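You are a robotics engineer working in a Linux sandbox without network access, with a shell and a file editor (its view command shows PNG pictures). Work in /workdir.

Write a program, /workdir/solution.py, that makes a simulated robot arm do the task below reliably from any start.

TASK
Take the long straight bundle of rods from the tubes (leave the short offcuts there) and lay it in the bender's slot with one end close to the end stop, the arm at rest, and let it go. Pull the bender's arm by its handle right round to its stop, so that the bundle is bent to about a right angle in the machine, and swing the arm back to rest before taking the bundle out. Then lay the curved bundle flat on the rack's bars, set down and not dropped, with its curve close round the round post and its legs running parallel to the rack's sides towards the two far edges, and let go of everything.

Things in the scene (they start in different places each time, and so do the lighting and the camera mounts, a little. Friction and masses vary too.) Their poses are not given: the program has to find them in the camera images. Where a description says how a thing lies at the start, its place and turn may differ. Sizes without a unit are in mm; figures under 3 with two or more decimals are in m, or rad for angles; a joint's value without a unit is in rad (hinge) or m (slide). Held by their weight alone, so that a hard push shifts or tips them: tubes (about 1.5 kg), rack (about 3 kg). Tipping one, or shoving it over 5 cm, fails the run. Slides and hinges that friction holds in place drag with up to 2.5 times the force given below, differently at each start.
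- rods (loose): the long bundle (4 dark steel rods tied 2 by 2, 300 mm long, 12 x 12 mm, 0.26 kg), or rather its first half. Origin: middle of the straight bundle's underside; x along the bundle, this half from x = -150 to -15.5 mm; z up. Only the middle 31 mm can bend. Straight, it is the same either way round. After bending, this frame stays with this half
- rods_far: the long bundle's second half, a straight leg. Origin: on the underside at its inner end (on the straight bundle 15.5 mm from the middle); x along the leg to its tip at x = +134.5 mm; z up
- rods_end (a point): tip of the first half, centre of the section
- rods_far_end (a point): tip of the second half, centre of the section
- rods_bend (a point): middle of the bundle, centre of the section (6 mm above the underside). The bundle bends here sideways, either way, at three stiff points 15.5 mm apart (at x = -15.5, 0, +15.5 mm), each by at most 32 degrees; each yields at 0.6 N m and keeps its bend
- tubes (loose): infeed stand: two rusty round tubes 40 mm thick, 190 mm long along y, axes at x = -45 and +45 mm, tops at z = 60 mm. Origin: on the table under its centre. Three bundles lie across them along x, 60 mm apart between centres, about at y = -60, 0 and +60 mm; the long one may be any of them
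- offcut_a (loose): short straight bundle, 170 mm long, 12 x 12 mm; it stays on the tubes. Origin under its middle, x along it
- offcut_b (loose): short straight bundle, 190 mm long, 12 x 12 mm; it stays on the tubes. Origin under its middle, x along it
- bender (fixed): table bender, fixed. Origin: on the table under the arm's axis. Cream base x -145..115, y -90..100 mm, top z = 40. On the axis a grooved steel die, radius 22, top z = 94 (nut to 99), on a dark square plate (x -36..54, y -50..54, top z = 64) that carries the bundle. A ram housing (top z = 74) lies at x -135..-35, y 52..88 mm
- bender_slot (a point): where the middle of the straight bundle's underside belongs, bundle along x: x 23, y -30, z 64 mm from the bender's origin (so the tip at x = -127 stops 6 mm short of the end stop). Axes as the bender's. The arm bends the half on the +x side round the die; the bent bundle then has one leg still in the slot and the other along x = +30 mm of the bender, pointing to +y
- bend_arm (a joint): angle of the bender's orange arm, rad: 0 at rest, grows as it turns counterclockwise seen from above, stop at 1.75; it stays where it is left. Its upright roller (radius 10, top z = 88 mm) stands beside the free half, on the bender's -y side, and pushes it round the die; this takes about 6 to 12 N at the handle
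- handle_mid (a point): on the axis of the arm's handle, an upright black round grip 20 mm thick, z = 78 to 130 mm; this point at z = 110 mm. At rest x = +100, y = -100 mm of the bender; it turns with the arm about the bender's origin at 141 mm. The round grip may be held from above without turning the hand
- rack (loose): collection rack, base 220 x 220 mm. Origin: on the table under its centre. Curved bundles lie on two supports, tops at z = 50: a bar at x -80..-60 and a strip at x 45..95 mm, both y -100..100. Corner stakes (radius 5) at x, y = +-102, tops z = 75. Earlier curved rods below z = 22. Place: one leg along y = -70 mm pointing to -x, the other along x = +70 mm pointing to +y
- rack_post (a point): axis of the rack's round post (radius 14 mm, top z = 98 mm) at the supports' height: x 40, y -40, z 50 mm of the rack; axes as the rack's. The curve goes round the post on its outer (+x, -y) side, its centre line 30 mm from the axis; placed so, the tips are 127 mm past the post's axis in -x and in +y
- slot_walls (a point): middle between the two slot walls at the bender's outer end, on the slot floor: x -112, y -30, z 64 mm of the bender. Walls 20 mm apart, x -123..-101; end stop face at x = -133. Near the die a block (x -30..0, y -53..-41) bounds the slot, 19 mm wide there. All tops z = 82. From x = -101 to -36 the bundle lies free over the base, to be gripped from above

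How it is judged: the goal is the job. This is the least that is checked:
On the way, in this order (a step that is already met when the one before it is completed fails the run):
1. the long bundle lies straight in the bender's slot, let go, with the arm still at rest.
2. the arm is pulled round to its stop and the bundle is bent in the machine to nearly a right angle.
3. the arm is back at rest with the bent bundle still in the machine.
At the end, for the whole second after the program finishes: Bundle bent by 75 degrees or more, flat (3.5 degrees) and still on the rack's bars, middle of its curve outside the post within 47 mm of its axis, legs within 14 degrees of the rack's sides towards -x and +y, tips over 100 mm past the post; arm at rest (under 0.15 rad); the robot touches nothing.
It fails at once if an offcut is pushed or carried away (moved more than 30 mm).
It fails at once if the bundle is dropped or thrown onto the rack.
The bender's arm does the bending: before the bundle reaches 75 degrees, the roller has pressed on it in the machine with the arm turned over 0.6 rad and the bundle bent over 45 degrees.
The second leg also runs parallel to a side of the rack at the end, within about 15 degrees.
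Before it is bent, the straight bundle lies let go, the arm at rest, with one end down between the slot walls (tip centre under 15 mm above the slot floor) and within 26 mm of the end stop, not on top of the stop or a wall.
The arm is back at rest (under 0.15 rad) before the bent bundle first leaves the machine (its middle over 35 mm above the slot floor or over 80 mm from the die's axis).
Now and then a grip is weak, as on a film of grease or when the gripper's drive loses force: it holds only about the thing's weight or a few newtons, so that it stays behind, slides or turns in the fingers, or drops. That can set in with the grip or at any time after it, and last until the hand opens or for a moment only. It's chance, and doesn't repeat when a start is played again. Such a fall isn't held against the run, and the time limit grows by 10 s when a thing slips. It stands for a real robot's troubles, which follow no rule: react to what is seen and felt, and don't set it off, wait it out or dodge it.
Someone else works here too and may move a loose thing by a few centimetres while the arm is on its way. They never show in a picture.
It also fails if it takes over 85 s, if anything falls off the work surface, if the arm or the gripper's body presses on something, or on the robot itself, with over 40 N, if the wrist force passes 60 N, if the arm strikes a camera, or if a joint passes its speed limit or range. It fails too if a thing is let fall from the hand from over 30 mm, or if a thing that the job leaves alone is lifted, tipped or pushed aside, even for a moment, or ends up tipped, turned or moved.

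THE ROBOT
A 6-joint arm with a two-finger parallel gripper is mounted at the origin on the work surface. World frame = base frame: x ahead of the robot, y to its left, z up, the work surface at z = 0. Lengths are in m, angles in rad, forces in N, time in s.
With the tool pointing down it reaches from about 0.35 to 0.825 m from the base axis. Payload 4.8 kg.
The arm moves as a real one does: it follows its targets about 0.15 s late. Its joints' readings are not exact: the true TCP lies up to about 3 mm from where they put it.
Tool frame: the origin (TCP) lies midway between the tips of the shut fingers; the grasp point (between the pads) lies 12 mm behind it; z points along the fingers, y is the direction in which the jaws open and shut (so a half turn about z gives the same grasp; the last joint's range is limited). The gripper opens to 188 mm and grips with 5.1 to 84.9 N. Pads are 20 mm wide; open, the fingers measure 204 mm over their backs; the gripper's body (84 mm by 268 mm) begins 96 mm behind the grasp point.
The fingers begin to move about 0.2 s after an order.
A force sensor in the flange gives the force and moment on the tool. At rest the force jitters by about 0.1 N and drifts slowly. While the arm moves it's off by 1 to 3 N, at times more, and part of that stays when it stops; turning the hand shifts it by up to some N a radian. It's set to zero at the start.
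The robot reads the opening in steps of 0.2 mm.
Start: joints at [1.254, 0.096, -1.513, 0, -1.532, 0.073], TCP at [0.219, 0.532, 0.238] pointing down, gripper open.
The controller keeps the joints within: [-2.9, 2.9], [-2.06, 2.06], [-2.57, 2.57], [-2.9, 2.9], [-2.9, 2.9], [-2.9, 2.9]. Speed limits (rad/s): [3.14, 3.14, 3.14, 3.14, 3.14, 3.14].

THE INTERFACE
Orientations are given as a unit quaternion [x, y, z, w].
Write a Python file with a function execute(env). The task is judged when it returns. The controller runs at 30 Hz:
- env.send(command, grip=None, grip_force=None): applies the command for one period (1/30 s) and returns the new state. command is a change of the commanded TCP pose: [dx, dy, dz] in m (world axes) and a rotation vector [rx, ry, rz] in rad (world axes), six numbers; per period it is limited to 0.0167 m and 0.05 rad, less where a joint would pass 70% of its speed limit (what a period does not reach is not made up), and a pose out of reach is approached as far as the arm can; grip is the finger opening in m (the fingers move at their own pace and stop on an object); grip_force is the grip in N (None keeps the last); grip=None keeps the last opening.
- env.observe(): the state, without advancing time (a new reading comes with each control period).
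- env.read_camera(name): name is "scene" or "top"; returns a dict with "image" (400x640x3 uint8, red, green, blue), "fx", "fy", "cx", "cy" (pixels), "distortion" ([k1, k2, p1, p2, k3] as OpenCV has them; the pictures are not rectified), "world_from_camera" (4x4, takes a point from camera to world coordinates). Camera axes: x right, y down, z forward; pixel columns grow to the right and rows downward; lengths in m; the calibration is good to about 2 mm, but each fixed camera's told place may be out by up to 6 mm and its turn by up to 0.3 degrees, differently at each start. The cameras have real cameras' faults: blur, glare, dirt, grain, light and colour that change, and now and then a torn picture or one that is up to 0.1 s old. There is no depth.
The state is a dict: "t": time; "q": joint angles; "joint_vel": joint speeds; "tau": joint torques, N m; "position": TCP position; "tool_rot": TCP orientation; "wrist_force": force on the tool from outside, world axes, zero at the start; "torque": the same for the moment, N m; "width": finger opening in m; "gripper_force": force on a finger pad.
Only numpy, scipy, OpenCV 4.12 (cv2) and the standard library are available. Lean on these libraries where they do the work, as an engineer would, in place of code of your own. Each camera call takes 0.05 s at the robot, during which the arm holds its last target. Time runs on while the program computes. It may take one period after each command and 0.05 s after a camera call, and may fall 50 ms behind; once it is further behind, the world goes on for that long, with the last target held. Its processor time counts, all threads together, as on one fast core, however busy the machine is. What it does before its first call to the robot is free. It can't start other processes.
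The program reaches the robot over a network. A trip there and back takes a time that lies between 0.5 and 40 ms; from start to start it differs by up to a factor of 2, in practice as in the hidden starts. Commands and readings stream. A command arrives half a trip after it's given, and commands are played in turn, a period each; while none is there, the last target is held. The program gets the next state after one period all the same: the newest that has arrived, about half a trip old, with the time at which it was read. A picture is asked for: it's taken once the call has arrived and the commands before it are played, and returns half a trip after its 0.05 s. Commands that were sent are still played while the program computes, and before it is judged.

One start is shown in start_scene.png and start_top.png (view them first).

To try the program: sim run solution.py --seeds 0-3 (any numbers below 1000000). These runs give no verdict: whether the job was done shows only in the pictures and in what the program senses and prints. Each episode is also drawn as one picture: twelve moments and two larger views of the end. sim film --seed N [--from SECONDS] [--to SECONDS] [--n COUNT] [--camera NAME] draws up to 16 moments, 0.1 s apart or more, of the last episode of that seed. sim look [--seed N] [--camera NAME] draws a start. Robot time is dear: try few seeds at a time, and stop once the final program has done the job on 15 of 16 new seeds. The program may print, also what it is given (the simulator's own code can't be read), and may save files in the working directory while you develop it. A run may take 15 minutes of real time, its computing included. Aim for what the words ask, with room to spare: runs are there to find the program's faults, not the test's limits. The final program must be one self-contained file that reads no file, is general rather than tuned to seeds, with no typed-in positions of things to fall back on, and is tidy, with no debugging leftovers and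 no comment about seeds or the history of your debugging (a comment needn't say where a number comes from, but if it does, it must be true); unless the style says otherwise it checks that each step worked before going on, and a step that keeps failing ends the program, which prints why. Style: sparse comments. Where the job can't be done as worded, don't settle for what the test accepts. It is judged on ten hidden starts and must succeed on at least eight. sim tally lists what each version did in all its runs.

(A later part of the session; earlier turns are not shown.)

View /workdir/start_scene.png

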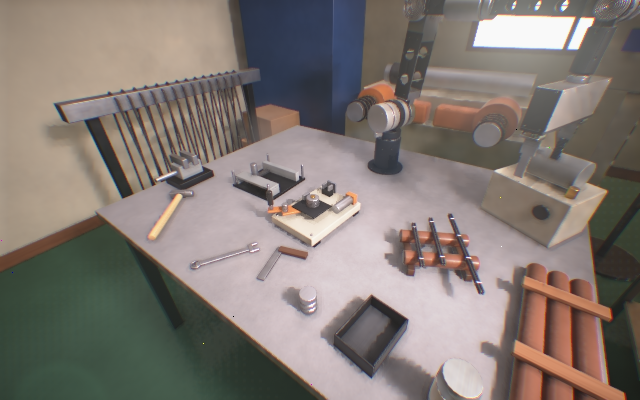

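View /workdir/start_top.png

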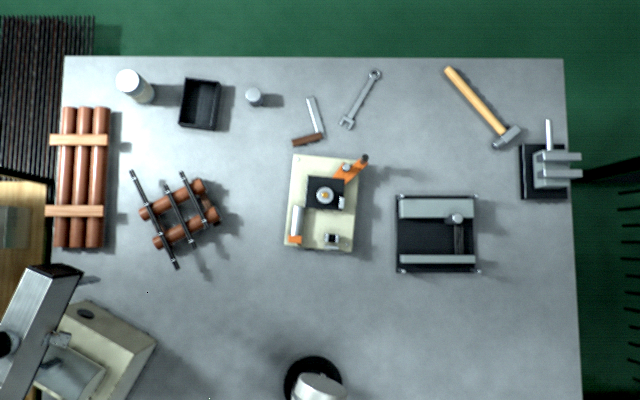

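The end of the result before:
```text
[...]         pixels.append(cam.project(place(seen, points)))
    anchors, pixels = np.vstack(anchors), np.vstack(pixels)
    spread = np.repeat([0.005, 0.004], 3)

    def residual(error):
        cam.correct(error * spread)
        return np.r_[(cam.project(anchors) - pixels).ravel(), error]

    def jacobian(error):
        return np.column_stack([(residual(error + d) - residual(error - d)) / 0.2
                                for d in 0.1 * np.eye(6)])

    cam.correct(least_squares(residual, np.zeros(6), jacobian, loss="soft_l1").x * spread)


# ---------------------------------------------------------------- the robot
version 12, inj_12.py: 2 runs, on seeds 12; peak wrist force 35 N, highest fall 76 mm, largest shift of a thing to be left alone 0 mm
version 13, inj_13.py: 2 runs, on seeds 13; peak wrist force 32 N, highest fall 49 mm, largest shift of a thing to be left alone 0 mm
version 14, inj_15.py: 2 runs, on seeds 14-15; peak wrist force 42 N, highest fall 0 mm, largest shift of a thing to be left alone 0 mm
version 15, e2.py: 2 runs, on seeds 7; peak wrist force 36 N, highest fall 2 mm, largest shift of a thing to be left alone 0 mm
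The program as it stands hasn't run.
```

```bash
cd /workdir && sed -n 1,520p solution.py
```

```bash
cd /workdir && sed -n 520,1030p solution.py; cat ed.py
```

```text
"""Takes the long rod bundle from the tubes, bends it in the bender and lays it on the rack.

Things are found by fitting their known shapes to both cameras' pictures. The cameras are tied
to the robot by touching the bender. A pose is [x, y, z, yaw, pitch, roll]; shapes are in mm.
"""
import copy
import itertools
from collections import deque

import cv2
import numpy as np
from scipy.optimize import least_squares, linprog
from scipy.spatial.transform import Rotation as Rot

cv2.setNumThreads(1)

MM = 1e-3
DT = 1 / 30
AXES = ("x", "y", "z", "yaw", "pitch", "roll")
GREY, WARM, RED, NEW = range(4)
CARRY_Z = 0.15
LEVER_STOP = 1.75
GRIP = 75.0
TRIES = 4


class Failure(Exception):
    """The job cannot go on."""


class Setback(Exception):
    """A step went wrong and may be tried again."""


# ---------------------------------------------------------------- geometry

def pose(x=0.0, y=0.0, z=0.0, yaw=0.0, pitch=0.0, roll=0.0):
    return np.array([x, y, z, yaw, pitch, roll])


def rot(p):
    return Rot.from_euler("ZYX", p[..., 3:])


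def place(p, points):
    return rot(p).apply(points) + p[:3]


def compose(a, b):
    return np.concatenate([place(a, b[..., :3]), (rot(a) * rot(b)).as_euler("ZYX")], -1)


def invert(p):
    back = rot(p).inv()
    return np.r_[-back.apply(p[:3]), back.as_euler("ZYX")]


def at_height(p, z):
    return pose(p[0], p[1], z, p[3])


def wrap(angle, period=2 * np.pi):
    return (angle + period / 2) % period - period / 2


def grid(centre, **spans):
    """Poses round a centre, in its axes; each named coordinate takes (half range, step)."""
    ticks = [np.arange(-spans[n][0], spans[n][0] + 1e-9, spans[n][1]) if n in spans else [0.0]
             for n in AXES]
    return compose(centre, np.stack(np.meshgrid(*ticks), -1).reshape(-1, 6))


# ---------------------------------------------------------------- cameras and shapes

class Camera:
    def __init__(self, env, name):
        self.env, self.name = env, name
        shot = env.read_camera(name)
        self.focal = np.array([shot["fx"], shot["fy"]])
        self.centre = np.array([shot["cx"], shot["cy"]])
        self.k1 = float(shot["distortion"][0])
        self.told = np.array(shot["world_from_camera"], float)
        self.correct(np.zeros(6))
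        self.empty = None

    def correct(self, error):
        self.R = Rot.from_rotvec(error[3:]).as_matrix() @ self.told[:3, :3]
        self.origin = self.told[:3, 3] + error[:3]

    def project(self, points):
        c = (points.reshape(-1, 3) - self.origin) @ self.R
        u = c[:, :2] / c[:, 2:]
        if self.k1:
            u *= 1 + self.k1 * (u[:, :1] ** 2 + u[:, 1:] ** 2)
        return (u * self.focal + self.centre).astype(np.float32).reshape(*points.shape[:-1], 2)

    def look(self, hidden):
        """Derives log-brightness maps from the median of three pictures, blank behind the
        convex bodies in hidden."""
        a, b, c = (self.env.read_camera(self.name)["image"] for _ in range(3))
        median = np.maximum(np.minimum(a, b), np.minimum(np.maximum(a, b), c))
        image = cv2.GaussianBlur(median.astype(np.float32), (0, 0), 0.6)
        red, green, blue = cv2.split(cv2.log(image + np.float32(0.15 * image.mean() + 1)))
        self.red, self.blank = red, np.zeros_like(red)
        for corners in hidden:
            outline = cv2.convexHull(self.project(corners)).astype(np.int32)
            cv2.fillConvexPoly(self.blank, outline, np.nan)
        self.maps = {GREY: (red + green + blue) / 3 + self.blank,
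                     WARM: 1.5 * (red - blue) + self.blank, RED: red + self.blank}
        if self.empty is not None:
            self.compare()

    def compare(self):
        """Derives the map that is dark where the view differs from the remembered scene."""
        change = self.red - self.empty
        self.maps[NEW] = 0.25 * self.red - np.abs(change - np.nanmedian(change[::8, ::8])) + self.blank

    def remember_without(self, ends):
        """Keeps this view, with a line painted out, as the scene without the bundle."""
        mask = np.zeros(self.red.shape, np.uint8)
        cv2.line(mask, *np.rint(self.project(ends)).astype(int).tolist(), 1, 7)
        filled = cv2.inpaint(np.rint(self.red * 40).astype(np.uint8), mask, 3, cv2.INPAINT_NS)
        self.empty = np.where(mask, filled / np.float32(40), self.red) + self.blank

    def remember_moved(self, old, new):
        """Moves a stand from one pose to another in the remembered scene."""
        corners = np.array(list(itertools.product((-0.12, 0.12), (-0.12, 0.12), (0.04, 0.0, 0.08))))
        before, after = (self.project(place(p, corners)) for p in (old, new))
        warp = cv2.getPerspectiveTransform(before[::3].copy(), after[::3].copy())
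        moved = cv2.warpPerspective(self.empty, warp, self.empty.shape[::-1], borderMode=cv2.BORDER_REPLICATE)
        mask = np.zeros(self.empty.shape, np.uint8)
        cv2.fillConvexPoly(mask, cv2.convexHull(np.vstack([before, after])).astype(np.int32), 1)
        self.empty = np.where(mask, moved, self.empty)
        self.compare()

    def sample(self, channel, points):
        return cv2.remap(self.maps[channel], self.project(points), None, cv2.INTER_LINEAR,
                         borderMode=cv2.BORDER_REPLICATE)


def contrast(bright, dark):
    step = bright - dark
    return np.nan_to_num(step / np.sqrt(np.abs(step) + 0.1))


def edge(a, b, z, foot=None, channel=GREY, sign=1):
    """Rows [x, y, z, foot, nx, ny, channel, sign] from a to b, the body on their left.

    sign is 1 for a body brighter than its ground; a side that faces the camera ends at foot.
    """
    a, b = np.array(a, float), np.array(b, float)
    length = np.linalg.norm(b - a)
    n = max(2, round(length / 7))
    dx, dy = (b - a) / length
    return [[*(a + (b - a) * (i + 0.5) / n), z, foot or z, dy, -dx, channel, sign]
            for i in range(n)]


def box(x0, x1, y0, y1, z, **look):
    corners = [(x0, y0), (x1, y0), (x1, y1), (x0, y1)]
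    return sum((edge(corners[i - 1], corners[i], z, **look) for i in range(4)), [])


def disc(x, y, r, z, foot=None, sign=1):
    turn = np.linspace(0, 2 * np.pi, r, endpoint=False)
    return [[x + r * c, y + r * s, z, foot or z, c, s, GREY, sign]
            for c, s in zip(np.cos(turn), np.sin(turn))]


class Outline:
    """A thing seen as edges of known contrast."""

    def __init__(self, rows):
        rows = np.array(rows)
        self.points, self.feet = rows[:, :3] * MM, rows[:, [0, 1, 3]] * MM
        self.normals = np.c_[rows[:, 4:6], np.zeros(len(rows))]
        self.channels, self.signs = rows[:, 6].astype(int), rows[:, 7]

    def score(self, cameras, poses, reach=0.003):
        R, shift = rot(poses).as_matrix().transpose(0, 2, 1), poses[:, None, :3]
        total = 0.0
        for cam in cameras:
            eye = R[0] @ (cam.origin - poses[0, :3])
            facing = ((eye - self.points) * self.normals).sum(1, keepdims=True) > 0
            points = np.where(facing, self.feet, self.points)
            for channel in np.unique(self.channels):
                m = self.channels == channel
                inner, outer = (cam.sample(channel, (points[m] + d * self.normals[m]) @ R + shift)
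                                for d in (-reach, reach))
                total = total + contrast(inner, outer) @ self.signs[m]
        return total / (len(self.points) * len(cameras))


class Bundle:
    """The long bundle, seen as a dark line. It bends towards +y; its origin lies on the first
    leg's centre line, where the middle of the straight bundle is."""

    STATIONS = np.array([-150, -15.5, 0, 15.5, 150]) * MM

    def __init__(self, bend=0.0, channel=NEW):
        self.bend, self.channel = bend, channel
        self.turns = np.arange(4) * bend / 3
        directions = np.c_[np.cos(self.turns), np.sin(self.turns), np.zeros(4)]
        links = directions * np.diff(self.STATIONS)[:, None]
        self.nodes = np.cumsum(np.vstack([[self.STATIONS[0], 0, 0], links]), 0)
        frames = np.array([self.frame(s) for s in np.linspace(-0.146, 0.146, 50)])
        self.points, self.tangents = frames[:, :3], rot(frames).apply([1.0, 0, 0])

    def frame(self, station):
        """Pose on the centre line at a distance along it from the middle."""
        x, y = (np.interp(station, self.STATIONS, c) for c in self.nodes.T[:2])
        return pose(x, y, 0, self.turns[np.searchsorted(self.STATIONS, station) - 1])

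    def seen_from(self, frame):
        other, back = copy.copy(self), invert(frame)
        other.points, other.tangents = place(back, self.points), rot(back).apply(self.tangents)
        return other

    def profiles(self, cameras, p):
        """Brightness across the bundle at each of its points, less the mean there."""
        points, tangents = place(p, self.points), rot(p).apply(self.tangents)
        rows = []
        for cam in cameras:
            across = np.cross(tangents, points - cam.origin)
            across /= np.linalg.norm(across, axis=1, keepdims=True)
            offsets = np.linspace(-0.012, 0.012, 9)[:, None] * across[:, None]
            rows.append(cam.sample(RED, points[:, None] + offsets))
        rows = np.vstack(rows)
        return rows - rows.mean(1, keepdims=True)

    def score(self, cameras, poses, reach=0.003):
        R = rot(poses).as_matrix().transpose(0, 2, 1)
        points, tangents = self.points @ R + poses[:, None, :3], self.tangents @ R
        beyond = points[:, [0, -1]] + tangents[:, [0, -1]] * [[-1], [1]] * (0.005 + reach)
        total = 0.0
        for cam in cameras:
            across = np.cross(tangents, points - cam.origin)
            across *= (0.007 + reach) / np.linalg.norm(across, axis=2, keepdims=True)
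            core = cam.sample(self.channel, points)
            left, right = (contrast(cam.sample(self.channel, points + d), core)
                           for d in (across, -across))
            line = 0.7 * np.minimum(left, right) + 0.15 * (left + right)
            tips = contrast(cam.sample(self.channel, beyond), core[:, [0, -1]])
            total = total + np.maximum(line, -0.1).mean(1) + 0.08 * tips.sum(1)
        return total / len(cameras)


BENDER = Outline(
    2 * box(-36, 54, -50, 54, 64, foot=62, sign=-1) + disc(0, 0, 22, 94, foot=64)
    + box(-145, 115, -90, 100, 40, foot=8) + box(-135, -115, 52, 88, 74, foot=40, channel=WARM)
    + 2 * box(-123, -101, -40, -20, 73, sign=-1))
LEVER = Outline(
    edge((45, -55), (92, -108), 56, channel=WARM) + edge((108, -92), (85, -65), 56, channel=WARM)
    + edge((80, -37), (54, -20), 56, channel=WARM) + disc(100, -100, 10, 130, foot=78, sign=-1))
RACK = Outline(
    box(45, 95, -100, 100, 50, foot=46) + box(-80, -60, -100, 100, 50, foot=6)
    + disc(40, -40, 14, 98, foot=50) + box(-110, 110, -110, 110, 6, foot=1, sign=-1))
TUBES = Outline(box(-63, -27, -95, 95, 44, channel=WARM) + box(27, 63, -95, 95, 44, channel=WARM))

# What the fingers must keep clear of: (x0, x1, y0, y1, radius round that, top).
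BENDER_SOLIDS = [
    (-145, 115, -90, 100, 0, 40), (-36, 54, -50, 54, 0, 64), (0, 0, 0, 0, 22, 99),
    (-30, 0, -53, -41, 0, 82), (-123, -101, -48, -12, 0, 64), (-123, -101, -48, -40, 0, 82),
    (-123, -101, -20, -12, 0, 82), (-141, -133, -50, -10, 0, 82), (-135, -35, 52, 88, 0, 74),
    (65, 65, -50, -50, 25, 58), (90, 90, -88, -88, 20, 58), (80, 80, -50, -50, 10, 88),
    (100, 100, -100, -100, 10, 130)]
RACK_SOLIDS = [
    (-110, 110, -110, 110, 0, 8), (-80, 80, -85, -40, 0, 22), (-80, -60, -100, 100, 0, 50),
    (45, 95, -100, 100, 0, 50), (40, 40, -40, -40, 14, 98),
    *[(x, x, y, y, 5, 75) for x in (-102, 102) for y in (-102, 102)]]
TUBE_SOLIDS = [(-65, -25, -95, 95, 0, 60), (25, 65, -95, 95, 0, 60), (-80, 80, -85, 85, 0, 22)]


def tops(solids, points):
    """Height of the solids under each point."""
    s = np.array(solids) * MM
    outside = np.maximum(np.maximum(s[:, [0, 2]] - points[:, None, :2],
                                    points[:, None, :2] - s[:, [1, 3]]), 0)
    return np.where(np.linalg.norm(outside, axis=2) <= s[:, 4], s[:, 5], 0).max(1)


# ---------------------------------------------------------------- fitting

CELL = 0.005
PLAN = np.stack(np.meshgrid(np.arange(0.1, 1.0, CELL), np.arange(-0.75, 0.75, CELL),
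                            indexing="ij"), -1)


def plan_view(cam, channel, z):
    view = cam.sample(channel, np.dstack([PLAN, np.full(PLAN.shape[:2], z)]))
    return cv2.GaussianBlur(view, (0, 0), 0.8)


def correlate(field, points, stamps, yaws, count):
    """The best poses in a plan view for points that carry the values stamps(turn)."""
    found, field = [], np.nan_to_num(field)
    for yaw in yaws:
        turn = Rot.from_euler("z", yaw)
        cells = np.rint(turn.apply(points)[:, :2] / CELL).astype(int)
        corner = cells.min(0)
        kernel = np.zeros((*(cells.max(0) - corner + 1), field.shape[2]), np.float32)
        np.add.at(kernel, tuple((cells - corner).T), stamps(turn))
        _, best, _, (col, row) = cv2.minMaxLoc(cv2.matchTemplate(field, kernel, cv2.TM_CCORR))
        found.append((best, pose(*(PLAN[row, col] - corner * CELL), 0, yaw)))
    return [p for _, p in sorted(found, key=lambda f: -f[0])[:count]]


def climb(cameras, model, start, step, halvings=4, reach=0.003):
    """Pattern search along the start's axes that have a step; returns (pose, score)."""
    moves = np.diag(step)[np.nonzero(step)[0]]
    pairs = [a + s * b for i, a in enumerate(moves) for b in moves[:i] for s in (1, -1)]
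    moves = np.vstack([np.zeros(6), moves, -moves, *pairs, *[-p for p in pairs]])
    for _ in range(halvings):
        for _ in range(6):
            poses = compose(start, moves)
            values = model.score(cameras, poses, reach)
            start = poses[values.argmax()]
            if values.argmax() == 0:
                break
        moves = moves / 2
    return start, values.max()


def search(cameras, model, poses, step, keep=3):
    """The best fit among the poses, the leading ones refined; returns (pose, score)."""
    values = np.concatenate([model.score(cameras, poses[i:i + 200], 0.006)
                             for i in range(0, len(poses), 200)])
    fits = [climb(cameras, model, poses[i], step) for i in np.argsort(-values)[:keep]]
    return max(fits, key=lambda f: f[1])


def find(cam, model, period=2 * np.pi):
    """Finds a thing that stands anywhere on the table; returns (pose, score)."""
    channels = np.unique(model.channels)
    slopes = [np.dstack(np.gradient(plan_view(cam, c, model.points[:, 2].mean())))
              for c in channels]
    field = np.dstack([g / (np.linalg.norm(g, axis=2, keepdims=True) + 0.04) for g in slopes])

    def stamps(turn):
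        inward = -model.signs[:, None] * turn.apply(model.normals)[:, :2]
        return np.hstack([inward * (model.channels == c)[:, None] for c in channels])

    yaws = np.arange(-period / 2, period / 2, np.radians(7.5))
    rough = [climb([cam], model, p, pose(0.006, 0.006, 0, 0.05), 2, 0.006)
             for p in correlate(field, model.points, stamps, yaws, 6)]
    return climb([cam], model, max(rough, key=lambda r: r[1])[0], pose(0.003, 0.003, 0, 0.025), 5)


def rest(bundle, p, terrain):
    """The pose with the height and lean in which the bundle rests on the terrain below it."""
    x, y, _ = bundle.points.T
    floor = terrain(place(p, bundle.points)) + 0.006
    lean = (-0.6, 0.6)
    z, dx, dy = linprog([1, x.mean(), y.mean()], -np.c_[np.ones_like(x), x, y], -floor,
                        bounds=[(None, None), lean, lean if bundle.bend else (0, 0)]).x
    return np.r_[p[:2], z, p[3], -np.arcsin(dx), np.arcsin(dy)]


def find_fallen(cameras, bundle, terrain, expected):
    """Finds the bundle lying or leaning round about the expected pose, which is preferred
    in doubt; returns (pose, score)."""
    top, level = cameras[0], 0.04
    view = plan_view(top, bundle.channel, level)
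    ridges = cv2.morphologyEx(view, cv2.MORPH_BLACKHAT, np.ones((5, 5), np.uint8))
    ridges = np.clip(ridges, 0, 0.4) * (np.linalg.norm(PLAN - expected[:2], axis=2) < 0.36)
    yaws = np.arange(0, 2 * np.pi if bundle.bend else np.pi, np.radians(3))
    starts = correlate(ridges[..., None], bundle.points, lambda _: 1, yaws, 12)
    flat = [climb([top], bundle, at_height(p, level), pose(0.006, 0.006, 0, 0.04), 3, 0.006)
            for p in starts]
    rivals = []
    for p, _ in sorted(flat, key=lambda f: -f[1]):
        if all(np.linalg.norm(p - other) > 0.05 for other in rivals):
            rivals.append(p)

    def lay(p):
        for reach in (0.016, 0.008):
            starts = grid(rest(bundle, p, terrain), x=(reach, 0.008), y=(reach, 0.008))
            p, _ = search([top], bundle, starts, pose(0.003, 0.003, 0, 0.02), 1)
        return p, bundle.score(cameras, p[None])[0]

    fits = [lay(p + pose(*((p[:3] - top.origin) * (z - level) / (level - top.origin[2]))))
            for p, z in itertools.product(rivals[:3], (0.006, 0.03, 0.055, 0.08))]
    best = max(fits, key=lambda f: f[1])
    nearby = grid(rest(bundle, expected, terrain), x=(0.008, 0.004), y=(0.008, 0.004), yaw=(0.04, 0.04))
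    stayed = search(cameras, bundle, nearby, pose(0.002, 0.002, 0, 0.01), 1)
    return stayed if stayed[1] > 0.85 * best[1] else best


def align(cam, things):
    """Corrects a camera's mount so that it sees the (model, pose) pairs where they are."""
    anchors, pixels = [], []
    for model, p in things:
        points = model.points[::len(model.points) // 6][:6]
        starts = grid(p, x=(0.018, 0.006), y=(0.018, 0.006))
        seen, _ = search([cam], model, starts, pose(0.003, 0.003), 2)
        anchors.append(place(p, points))
        pixels.append(cam.project(place(seen, points)))
    anchors, pixels = np.vstack(anchors), np.vstack(pixels)
    spread = np.repeat([0.005, 0.004], 3)

    def residual(error):
        cam.correct(error * spread)
        return np.r_[(cam.project(anchors) - pixels).ravel(), error]

    def jacobian(error):
        return np.column_stack([(residual(error + d) - residual(error - d)) / 0.2
                                for d in 0.1 * np.eye(6)])

    cam.correct(least_squares(residual, np.zeros(6), jacobian, loss="soft_l1").x * spread)


# ---------------------------------------------------------------- the robot

class Arm:
    """Moves the hand in the top camera's world. At zero angles the hand points down and the
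    jaws move along y."""

    DOWN = Rot.from_euler("x", np.pi)

    def __init__(self, env):
        self.env = env
        self.state = env.observe()
        self.offset = np.zeros(3)
        self.target = self.sent = self.pose()
        self.trim = np.zeros(6)
        self.recent = deque([self.target], maxlen=8)
        self.unloaded = None
        self.held_widths = None

    @property
    def force(self):
        return np.array(self.state["wrist_force"])

    @property
    def width(self):
        return self.state["width"]

    def refresh(self):
        self.state = self.env.observe()

    def pose(self):
        angles = (Rot.from_quat(self.state["tool_rot"]) * self.DOWN).as_euler("ZYX")
        return np.r_[self.state["position"] + self.offset, angles]

    def error(self):
        error = self.target - self.pose()
        error[3] = wrap(error[3])
        return error

    def bodies(self):
        """Corner points of the forearm, wrist, gripper and fingers, for masking the pictures."""
        def block(frame, *spans):
            return place(frame, np.array(list(itertools.product(*spans))))

        q, hand, gap = self.state["q"], self.pose(), self.width / 2
        elbow = pose(0.386 * np.sin(q[1]), 0, 0.244 + 0.386 * np.cos(q[1]), 0, q[1] - q[2] - np.pi / 2)
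        forearm = block(elbow, (-0.05, 0.58), (-0.03, 0.055), (-0.04, 0.04))
        return [place(pose(yaw=q[0]), forearm),
                block(hand, (-0.04, 0.04), (-0.04, 0.04), (0.2, 0.41)),
                block(hand, (-0.043, 0.043), (-0.135, 0.135), (0.106, 0.205)),
                *[block(hand, (-0.014, 0.014), (s * gap, s * (gap + 0.012)), (0, 0.1)) for s in (1, -1)]]

    def shift_world(self, shift):
        """Adds a shift to all the hand's coordinates without moving it."""
        self.offset += shift
        self.target, self.sent = (p + pose(*shift) for p in (self.target, self.sent))

    def step(self, target=None, **grip):
        """One period. Coordinates whose target has stood still have their error trimmed out,
        unless the hand grips something that holds it: then it yields to vertical force."""
        if target is not None:
            self.target = np.array(target)
        self.recent.append(self.target)
        if self.unloaded is not None:
            self.trim[2] += 1.5e-5 * (self.force - self.unloaded)[2]
        else:
            error = self.error()
            still = np.ptp(self.recent, axis=0) < 1e-6
            off = np.abs(error) > np.repeat([0.0002, 0.001], 3)
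            limit = np.repeat([0.02, 0.05], 3)
            self.trim = np.clip(self.trim + 0.11 * error * (still & off), -limit, limit)
        command = self.target + self.trim
        shift, turn = command[:3] - self.sent[:3], (rot(command) * rot(self.sent).inv()).as_rotvec()
        share = 1 / max(1, np.linalg.norm(shift) / 0.0165, np.linalg.norm(turn) / 0.049)
        self.state = self.env.send(share * np.r_[shift, turn], **grip)
        reached = Rot.from_rotvec(share * turn) * rot(self.sent)
        self.sent = np.r_[self.sent[:3] + share * shift, reached.as_euler("ZYX")]
        if self.held_widths and not self.held_widths[0] < self.width < self.held_widths[1]:
            self.held_widths = None
            raise Setback("the grip was lost")

    def wait(self, seconds, **grip):
        for _ in range(round(seconds / DT)):
            self.step(**grip)

    def follow(self, path, seconds, until=None):
        """Runs smoothly along path(0..1); returns whether until() ended it early."""
        n = max(1, int(np.ceil(seconds / DT)))
        for i in range(1, n + 1):
            self.step(path((1 - np.cos(np.pi * i / n)) / 2))
            if until and until():
                return True
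        return False

    def move(self, goal, speed=0.45, until=None):
        start, delta = self.target, goal - self.target
        length, angle = np.linalg.norm(delta[:3]), np.linalg.norm(delta[3:])
        seconds = max(np.pi / 2 * max(length / speed, angle / 1.35), np.sqrt(max(3.3 * length, angle)))
        return self.follow(lambda u: start + u * delta, seconds, until)

    def settle(self, within=0.0006, seconds=1.5):
        tolerance, good = np.repeat([within, 6 * within], 3), 0
        for _ in range(round(seconds / DT)):
            self.step()
            good = good + 1 if (np.abs(self.error()) < tolerance).all() else 0
            if good == 3:
                break

    def rise(self, z, speed=0.45):
        if self.target[2] < z:
```

```text
        if self.target[2] < z:
            self.move(np.r_[self.target[:2], z, self.target[3:]], speed)

    def travel(self, goal):
        """Goes to a pose over the things, swinging round the base on the way."""
        self.rise(CARRY_Z - 0.005)
        start, delta = self.target, goal - self.target
        radii = [np.hypot(*p[:2]) for p in (start, goal)]
        bearings = [np.arctan2(p[1], p[0]) for p in (start, goal)]

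        def path(u):
            r, b = np.interp(u, (0, 1), radii), np.interp(u, (0, 1), bearings)
            return np.r_[r * np.cos(b), r * np.sin(b), (start + u * delta)[2:]]

        length = np.linalg.norm(np.diff([path(u)[:3] for u in np.linspace(0, 1, 9)], axis=0), axis=1).sum()
        angle = np.linalg.norm(delta[3:])
        self.follow(path, max(np.pi / 2 * max(length / 0.45, angle / 1.35), np.sqrt(max(3.3 * length, angle))))

    def ease(self):
        """Takes the downward pressure off a contact."""
        self.step(self.target - pose(z=self.error()[2]))

    def descend(self, goal, speed=0.06, limit=7.0):
        """Moves straight towards a pose; returns True, the pressure taken off, on a contact."""
        self.step()
        free = self.force[2]
        start, delta = self.target, goal - self.target
        n = max(1, int(np.ceil(np.linalg.norm(delta[:3]) / speed / DT)))
        hits = 0
        for i in range(1, n + 6):
            self.step(start + min(i / n, 1) * delta)
            hits = hits + 1 if self.force[2] - free > limit else 0
            if hits == 2:
                self.ease()
                return True
        return False

    def close(self, force):
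        """Shuts the jaws until they stop, the hand yielding along them; returns the opening."""
        self.unloaded = self.force
        jaws, before = rot(self.target).apply([0.0, 1, 0]), self.error()[:3]
        widths = deque(maxlen=6)
        self.wait(0.3, grip=0.0, grip_force=force)
        for _ in range(45):
            give = (before - self.error()[:3]) @ jaws
            self.step(self.target + pose(*(0.25 * give * jaws)))
            widths.append(self.width)
            if len(widths) == widths.maxlen and np.ptp(widths) < 0.0005:
                break
        return self.width

    def open(self, width):
        self.held_widths, before = None, self.width
        for _ in range(40):
            self.step(grip=width)
            if self.width > min(width - 0.0015, before + 0.015):
                break
        self.unloaded = None


def wrist_turn(p):
    """Roughly the last joint's angle for a hand pose."""
    return np.arctan2(p[1], p[0]) - p[3]


def reachable(p, period=2 * np.pi):
    """The same hand pose with its yaw chosen for the least turn of the last joint."""
    turn = wrist_turn(p)
    return p + pose(yaw=turn - wrap(turn, period))


# ---------------------------------------------------------------- the job

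class Job:
    def __init__(self, env):
        self.arm = Arm(env)
        self.cameras = [Camera(env, "top"), Camera(env, "scene")]
        self.lost = self.doubted = self.pulled = False

    def run(self):
        self.survey()
        self.repeat("touching the bender", self.calibrate)
        self.repeat("laying the bundle in the slot", self.load)
        self.repeat("bending the bundle", self.bend)
        self.repeat("laying the bundle on the rack", self.unload)

    def repeat(self, name, action):
        for _ in range(TRIES):
            try:
                return action()
            except Setback as reason:
                print(f"{self.arm.state['t']:.1f} s, {name}: {reason}")
        raise Failure(f"{name} failed {TRIES} times")

    def look(self):
        for cam in self.cameras:
            cam.look(self.arm.bodies())
            self.arm.refresh()

    def on_bender(self, x, y, z, yaw=0.0):
        return compose(self.bender, pose(x * MM, y * MM, z * MM, yaw))

    def survey(self):
        top, scene = self.cameras
        for _ in range(TRIES):
            self.look()
            fits = [find(top, BENDER), find(top, RACK), find(top, TUBES, np.pi)]
            self.bender, self.rack, self.tubes = (p for p, _ in fits)
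            self.bundle = Bundle(channel=RED)
            lanes = grid(at_height(self.tubes, 0.066), x=(0.03, 0.015), y=(0.084, 0.006), yaw=(0.12, 0.04))
            fits.append(search([top], self.bundle, lanes, pose(0.006, 0.002, 0, 0.02)))
            if min(score for _, score in fits) > 0.15:
                break
        else:
            raise Failure("the bender, the rack, the tubes and the bundle were not all seen")
        lying = fits[-1][0]
        align(scene, [(BENDER, self.bender), (RACK, self.rack), (self.bundle, lying)])
        self.seen_at(lying)
        for cam in self.cameras:
            cam.remember_without(place(self.lying, self.bundle.nodes[[0, -1]]))
        lane = place(invert(self.tubes), self.lying[:3])[1] / MM
        self.tube_solids = TUBE_SOLIDS + [(-110, 110, y - 10, y + 10, 0, 72)
                                          for y in (-60, 0, 60) if abs(y - lane) > 30]

    def feel_centre(self, spot, size):
        """Closes the jaws on a part of the bender; returns how far along them it lies from the spot."""
        arm = self.arm
        arm.settle(0.0015)
        if abs(arm.close(15.0) - size) > 0.006:
            arm.open(0.09)
            raise Setback("the jaws did not close on the part")
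        arm.wait(0.15)
        jaws = rot(spot).apply([0.0, 1, 0])
        return jaws * ((arm.pose() - spot)[:3] @ jaws)

    def calibrate(self):
        """Ties the robot to the cameras by gripping the die and the slot walls and touching the base."""
        arm = self.arm
        arm.step(grip=0.09)
        arm.rise(arm.target[2] + 0.03)
        die = reachable(self.on_bender(0, 0, 88), np.pi)
        across = die + pose(yaw=np.copysign(np.pi / 2, arm.target[3] - die[3]))
        arm.travel(at_height(across, 0.2))
        arm.move(at_height(across, 0.112))
        arm.settle(0.003)
        if arm.descend(across):
            raise Setback("a finger met the die")
        for spot in (across, die):
            arm.move(spot)
            arm.shift_world(-self.feel_centre(spot, 0.044))
            arm.open(0.076)
        walls = reachable(self.on_bender(-107, -30, 72), np.pi)
        arm.move(at_height(die, 0.115))
        arm.move(at_height(walls, 0.1))
        if arm.descend(walls, 0.08):
            raise Setback("a finger met the slot walls")
        miss = self.feel_centre(walls, 0.036)
        self.bender[3] -= rot(self.bender).inv().apply(miss)[1] / 0.107
        arm.open(0.06)
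        arm.move(at_height(arm.target, 0.048))
        arm.settle(0.002)
        if not arm.descend(at_height(arm.target, 0.03), 0.014, 3.0):
            raise Setback("the bender's base was not felt")
        arm.shift_world([0, 0, 0.04 - arm.pose()[2]])

    def terrain(self, points):
        things = (self.bender, BENDER_SOLIDS), (self.rack, RACK_SOLIDS), (self.tubes, self.tube_solids)
        return np.max([tops(solids, place(invert(p), points)) for p, solids in things], 0)

    def clearance(self, frame, opening):
        """Height of what stands under the fingers of a hand at this frame."""
        x, y = np.meshgrid(np.linspace(-0.012, 0.012, 7), np.linspace(0.006, opening / 2 + 0.009, 6))
        side = np.c_[x.ravel(), y.ravel(), np.zeros(x.size)]
        return self.terrain(place(frame, np.vstack([side, -side]))).max()

    def plan_grip(self, goal):
        """Chooses where to hold the bundle: (its frame there, fingertip depth, jaw opening)."""
        best, centre = None, self.bundle.points.mean(0)
        for station in np.r_[np.arange(-135, -29, 5), np.arange(10, 136, 5)] * MM:
            if self.bundle.bend and 0 < station < 0.03:
                continue
            local = self.bundle.frame(station)
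            here, there = compose(self.lying, local), compose(goal, local)
            room = there[2] - self.clearance(there, 0.02)
            for opening in (0.044, 0.028):
                depth = min(0.012, min(room, here[2] - self.clearance(here, opening)) - 0.002)
                cost = (np.linalg.norm(local[:3] - centre) - depth * (6 if self.bundle.bend else 2)
                        - 0.5 * opening + (depth < 0.0025) * (1 - 20 * depth)
                        + 5 * max(0, abs(np.hypot(*here[:2]) - 0.58) - 0.22))
                if best is None or cost < best[0]:
                    best = cost, local, max(depth, 0.002), opening
        local = best[1]
        flips = [local, local + pose(yaw=np.pi)]
        local = min(flips, key=lambda f: max(abs(wrap(wrist_turn(compose(p, f)))) for p in (self.lying, goal)))
        return local, best[2], best[3]

    def track(self, model, p, cameras):
        """The pose of a loose stand in the last look, kept if it has not moved."""
        starts = grid(p, x=(0.056, 0.008), y=(0.056, 0.008), yaw=(0.24, 0.08))
        seen, score = search(cameras, model, starts, pose(0.003, 0.003, 0, 0.025))
        change = compose(invert(p), seen)
        moved = np.hypot(*change[:2]) > 0.004 or abs(change[3]) > 0.04
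        if not moved or score < 1.15 * model.score(cameras, p[None])[0] + 0.02:
            return p
        for cam in self.cameras:
            cam.remember_moved(p, seen)
        return seen

    def track_rack(self):
        """Follows the rack in the last look; returns whether it has moved."""
        before, self.rack = self.rack, self.track(RACK, self.rack, self.cameras)
        return self.rack is not before

    def seen_at(self, p):
        """Notes the bundle's pose and how it appears in the last look."""
        self.lying, self.lost = p, False
        self.appearance = self.bundle.profiles(self.cameras, p)

    def still_there(self):
        """Whether what the hand leaves visible of the bundle appears as it did."""
        self.look()
        pair = np.array([self.appearance, self.bundle.profiles(self.cameras, self.lying)])
        pair = pair[:, np.isfinite(pair).all((0, 2))]
        return pair.shape[1] < 10 or np.corrcoef(pair.reshape(2, -1))[0, 1] > 0.7

    def find_bundle(self):
        """Looks for the bundle round about its last known pose, with the arm out of the way."""
        arm = self.arm
        arm.open(max(arm.width, 0.021))
        arm.rise(CARRY_Z)
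        side = np.copysign(1, arm.target[1])
        arm.travel(reachable(pose(0.17, 0.39 * side, 0.3, arm.target[3]), np.pi))
        arm.wait(0.2)
        self.look()
        self.track_rack()
        self.tubes = self.track(TUBES, self.tubes, self.cameras[:1])
        self.bundle = Bundle(self.bundle.bend)
        seen, score = find_fallen(self.cameras, self.bundle, self.terrain, self.lying)
        if score < 0.15:
            raise Setback("the bundle was not seen")
        self.seen_at(seen)

    def pick(self, goal):
        """Grips and lifts the bundle; returns its frame at the grip and the fingertips' depth."""
        arm = self.arm
        if self.lost:
            self.find_bundle()
        if not self.bundle.bend and np.cos(self.lying[3] - goal()[3]) < 0:
            self.seen_at(compose(self.lying, pose(yaw=np.pi)))
        local, depth, opening = self.plan_grip(goal())
        hand = reachable(compose(self.lying, local + pose(z=-depth)))
        above = np.r_[place(hand, [0, 0, 0.04]), hand[3:]]
        arm.step(grip=opening)
        arm.travel(at_height(above, max(CARRY_Z, above[2])))
        arm.move(above)
        arm.settle(0.002)
        self.lost = True
        # A doubt has just been settled by a clear look, so it is not raised twice running.
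        self.doubted = not self.doubted and not self.still_there()
        if self.doubted:
            raise Setback("the bundle is no longer where it was seen")
        if arm.descend(hand):
            raise Setback("a finger met something beside the bundle")
        arm.settle(0.001, 0.3)
        if not 0.009 < arm.close(GRIP) < 0.019:
            raise Setback("the jaws missed the bundle")
        arm.held_widths, arm.unloaded = (0.006, 0.025), None
        gripped = arm.target
        lifted = gripped + pose(z=CARRY_Z - gripped[2])
        if arm.move(lifted, 0.2, lambda: arm.state["gripper_force"] < GRIP / 2):
            arm.move(gripped + pose(z=0.003), 0.15)
            arm.descend(gripped, 0.02)
            raise Setback("the grip went weak")
        arm.move(at_height(arm.target, CARRY_Z))
        return local, depth

    def sag(self):
        """How far the free leg droops if the bent bundle has rolled and wedged the jaws apart."""
        return np.clip(30 * (self.arm.width - 0.0118), 0, 0.1) if self.bundle.bend else 0.0

    def turn_in_hand(self, held, depth, known):
        """How far the bundle has turned between the pads; known stands unless seen otherwise."""
        self.arm.settle(0.005)
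        self.look()
        self.track_rack()
        nominal = compose(self.arm.pose(), pose(z=depth))
        close = grid(nominal + pose(pitch=known), x=(0.006, 0.003), z=(0.006, 0.003), pitch=(0.06, 0.02))
        anywhere = grid(nominal, z=(0.004, 0.004), pitch=(1.48, 0.04))
        seen, score = search(self.cameras, held, anywhere, pose(z=0.002, pitch=0.02))
        return seen[4] if score > 1.1 * held.score(self.cameras, close).max() + 0.03 else known

    def transfer(self, goal):
        """Takes the bundle to the pose goal(), sets it down and lets go."""
        arm = self.arm
        local, depth = self.pick(goal)
        held = self.bundle.seen_from(local)
        held.channel = NEW
        try:
            pitch = self.turn_in_hand(held, depth, 0.0)
            for nudge in (pose(), pose(0.007, 0.002), pose(0.007, -0.002)):
                def hand():
                    return reachable(compose(compose(goal(), nudge), local) - pose(z=depth))

                clear = CARRY_Z - place(pose(pitch=pitch), held.points)[:, 2].min() + self.sag()
                arm.step(grip_force=GRIP)
                arm.rise(clear)
                arm.travel(at_height(hand(), clear))
                pitch = self.turn_in_hand(held, depth, pitch)
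                self.set_down(hand, held, pitch)
                # The bundle may have sunk in the jaws by as much as the pads overlap it.
                if arm.pose()[2] < hand()[2] + depth + 0.007:
                    break
        finally:
            self.lying = compose(arm.pose() + pose(z=depth), invert(local))
        arm.open(0.021)

    def set_down(self, hand, held, pitch):
        """Lowers the hand to the pose hand(), or until the bundle bears on something.

        A bundle that has turned in the jaws lands on its low end and is laid over about it.
        """
        arm = self.arm
        low = held.points[place(pose(pitch=pitch), held.points)[:, 2].argmin(), 0]

        def arc(angle):
            end = hand()
            aside = rot(end).apply([low * (1 - np.cos(angle)), 0, 0])
            return end + pose(*aside[:2], 0.005 + abs(low * np.sin(angle)))

        for _ in range(TRIES):
            arm.move(at_height(arc(pitch), arm.target[2]))
            arm.move(arc(pitch) + pose(z=0.055 + self.sag()))
            arm.settle()
            if not self.bundle.bend:
                break
            self.look()
            if not self.track_rack():
                break
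        unloaded = arm.force[2]
        if arm.descend(arc(pitch), 0.05, 5.0) or pitch:
            arm.wait(0.3, grip_force=GRIP / 2)
            lead = arm.target - arc(pitch)
            if arm.follow(lambda u: arc(pitch * (1 - u)) + lead * (1 - u),
                          1 + 1.5 * abs(pitch) + 15 * lead[2], lambda: arm.force[2] - unloaded > 16):
                arm.ease()
                return
        arm.descend(hand() - pose(z=0.007), 0.015, 4.0)

    def slot(self):
        return self.on_bender(26, -30.7, 70)

    def lies_in_slot(self, p):
        tips = place(compose(invert(self.bender), p), self.bundle.nodes[[0, -1]]) / MM
        x, y, z = tips[tips[:, 0].argmin()]
        return -139 < x < -113 and abs(y + 30) < 7 and z < 77

    def view_bender(self):
        """Looks with the arm swung aside, so that the top camera sees the whole bender."""
        self.arm.travel(pose(*self.on_bender(50, -220, 0)[:2], CARRY_Z, self.at_handle(0.0)[3]))
        self.arm.wait(0.2)
        self.look()

    def load(self):
        self.transfer(self.slot)
        self.view_bender()
        self.bundle = Bundle()
        starts = grid(self.slot(), x=(0.04, 0.008), y=(0.024, 0.004), yaw=(0.18, 0.06))
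        seen, score = search(self.cameras, self.bundle, starts, pose(0.004, 0.002, 0, 0.02))
        if score < 0.28 or not self.lies_in_slot(seen):
            self.find_bundle()
            if not self.lies_in_slot(self.lying):
                raise Setback("the bundle does not lie right in the slot")

    def at_handle(self, angle):
        """The hand on the handle, its jaws along the pull."""
        bearing = angle - np.pi / 4
        halfway = self.on_bender(141, 0, 0, 0.09)
        hand = self.on_bender(141.4 * np.cos(bearing), 141.4 * np.sin(bearing), 98)
        hand[3] = reachable(halfway, np.pi)[3] + bearing - 0.09
        return hand

    def hand_angle(self):
        x, y, _ = place(invert(self.bender), self.arm.pose()[:3])
        return np.arctan2(y, x) + np.pi / 4

    def see_lever(self):
        turns = compose(self.bender, np.array([pose(yaw=a) for a in np.arange(0, 1.76, 0.025)]))
        seen, score = search(self.cameras[:1], LEVER, turns, pose(yaw=0.015), 1)
        angle = wrap(seen[3] - self.bender[3])
        return min(angle, LEVER_STOP) if angle > 0.06 else 0.0

    def swing(self, stop):
        """Pulls the handle round until it is felt to stand; returns whether that is at the stop."""
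        arm = self.arm
        start = self.hand_angle()
        sense = np.sign(stop - start)
        angle = stop - sense * min(0.04, abs(stop - start))

        def strained():
            pull = rot(self.on_bender(0, 0, 0, self.hand_angle() - np.pi / 4)).apply([0, sense, 0])
            return (arm.unloaded - arm.force) @ pull > 25

        jammed = arm.follow(lambda u: self.at_handle(start + u * (angle - start)),
                            0.5 + 1.3 * abs(stop - start), strained)
        seen = deque(maxlen=6)
        while not jammed and sense * (angle - stop) < 0.16:
            angle += sense * 0.2 * DT
            arm.step(self.at_handle(angle))
            seen.append(self.hand_angle())
            stalled = len(seen) == seen.maxlen and np.ptp(seen) < 0.008
            jammed = strained() or (stalled and sense * (seen[-1] - stop) > -0.025)
        return sense * (self.hand_angle() - stop) > -0.04

    def work_lever(self, start):
        """Grips the handle, pulls it to its stop unless that is done, and takes it back."""
        arm = self.arm
        hand = self.at_handle(start)
        arm.step(grip=0.05)
        arm.travel(at_height(hand, CARRY_Z))
        arm.settle(0.003)
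        try:
            if arm.descend(hand, 0.09):
                raise Setback("a finger met the handle")
            if not 0.016 < arm.close(60.0) < 0.024:
                raise Setback("the jaws missed the handle")
            arm.held_widths = (0.012, 0.032)
            self.pulled = self.pulled or self.swing(LEVER_STOP)
            if not self.swing(0.0):
                raise Setback("the bender's arm stuck on its way back")
        finally:
            arm.held_widths = None
            arm.move(at_height(self.at_handle(self.hand_angle()), arm.target[2]))
            arm.open(0.05)

    def roll_over(self):
        """Turns the straight bundle a quarter turn about its length, by its overhanging end."""
        arm = self.arm
        end = reachable(compose(self.slot(), pose(0.135, 0, 0.001)), np.pi)

        def hand(roll, back=0.0):
            up = rot(end + pose(roll=roll)).apply([0, 0, 1.0])
            return end + pose(*(back - 0.012) * up, roll=roll)

        arm.step(grip=0.05)
        arm.travel(at_height(end, CARRY_Z))
        arm.move(hand(-0.6, 0.06))
        arm.settle(0.002)
        if arm.descend(hand(-0.6)):
            arm.move(hand(-0.6, 0.06))
            raise Setback("a finger met something beside the bundle")
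        arm.close(20.0)
        arm.follow(lambda u: hand(1.2 * u - 0.6), 1.8)
        arm.wait(0.2)
        arm.open(0.04)
        arm.move(hand(0.6, 0.07))

    def bend(self):
        try:
            self.work_lever(self.see_lever())
            if not self.pulled:
                # The bundle bends only sideways, and after a fall it may lie on its side.
                self.roll_over()
                raise Setback("the bender's arm stuck short of its stop")
        finally:
            self.view_bender()
        if self.see_lever():
            raise Setback("the bender's arm is not back at rest")
        self.measure_bend()
        if self.bundle.bend < np.radians(82):
            self.pulled = False
            raise Setback("the bundle is not bent far enough")

    def measure_bend(self):
        top = self.cameras[:1]
        starts = grid(self.slot(), x=(0.012, 0.004), y=(0.003, 0.003), yaw=(0.06, 0.03))
        shapes = [Bundle(b) for b in np.radians(np.r_[0:72:6, 72:97:2])]
        shapes.sort(key=lambda shape: -shape.score(top, starts).max())
        fits = [(*search(top, shape, starts, pose(0.002, 0.002, 0, 0.015), 1), shape) for shape in shapes[:3]]
        lying, score, self.bundle = max(fits, key=lambda f: f[1])
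        self.seen_at(lying)

    def on_rack(self):
        """The bundle's pose with its curve round the post and both legs equally near parallel."""
        yaw = (np.pi / 2 - self.bundle.bend) / 2
        curve = pose(0.04 + 0.022, -0.04 - 0.022, 0.056, yaw)
        return compose(self.rack, compose(curve, pose(*-self.bundle.nodes[2])))

    def lies_on_rack(self, p):
        on_rack = compose(invert(self.rack), p)
        tip, _, curve, _, far_tip = place(on_rack, self.bundle.nodes)[:, :2] / MM - (40, -40)
        legs = wrap(on_rack[3] + np.array([0, self.bundle.bend - np.pi / 2]))
        return (curve[0] > 0 > curve[1] and np.hypot(*curve) < 43 and min(-tip[0], far_tip[1]) > 108
                and np.abs(legs).max() < 0.17 and np.abs(p[4:]).max() < 0.04)

    def unload(self):
        self.transfer(self.on_rack)
        self.find_bundle()
        if not self.lies_on_rack(self.lying):
            raise Setback("the bundle does not lie right on the rack")


def execute(env):
    try:
        Job(env).run()
        print("Done: the bent bundle lies on the rack.")
    except Failure as reason:
        print(f"Stopped: {reason}.")
def edit(pairs,f='solution.py'):
    s=open(f).read()
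    for p in pairs:
        if len(p)==2:
            assert s.count(p[0])==1,(s.count(p[0]),p[0]); s=s.replace(*p)
        else:
            assert s.count(p[0])==1,(s.count(p[0]),p[0])
            a=s.index(p[0]);b=s.index(p[1],a); s=s[:a]+p[2]+s[b:]
    open(f,'w').write(s)
```

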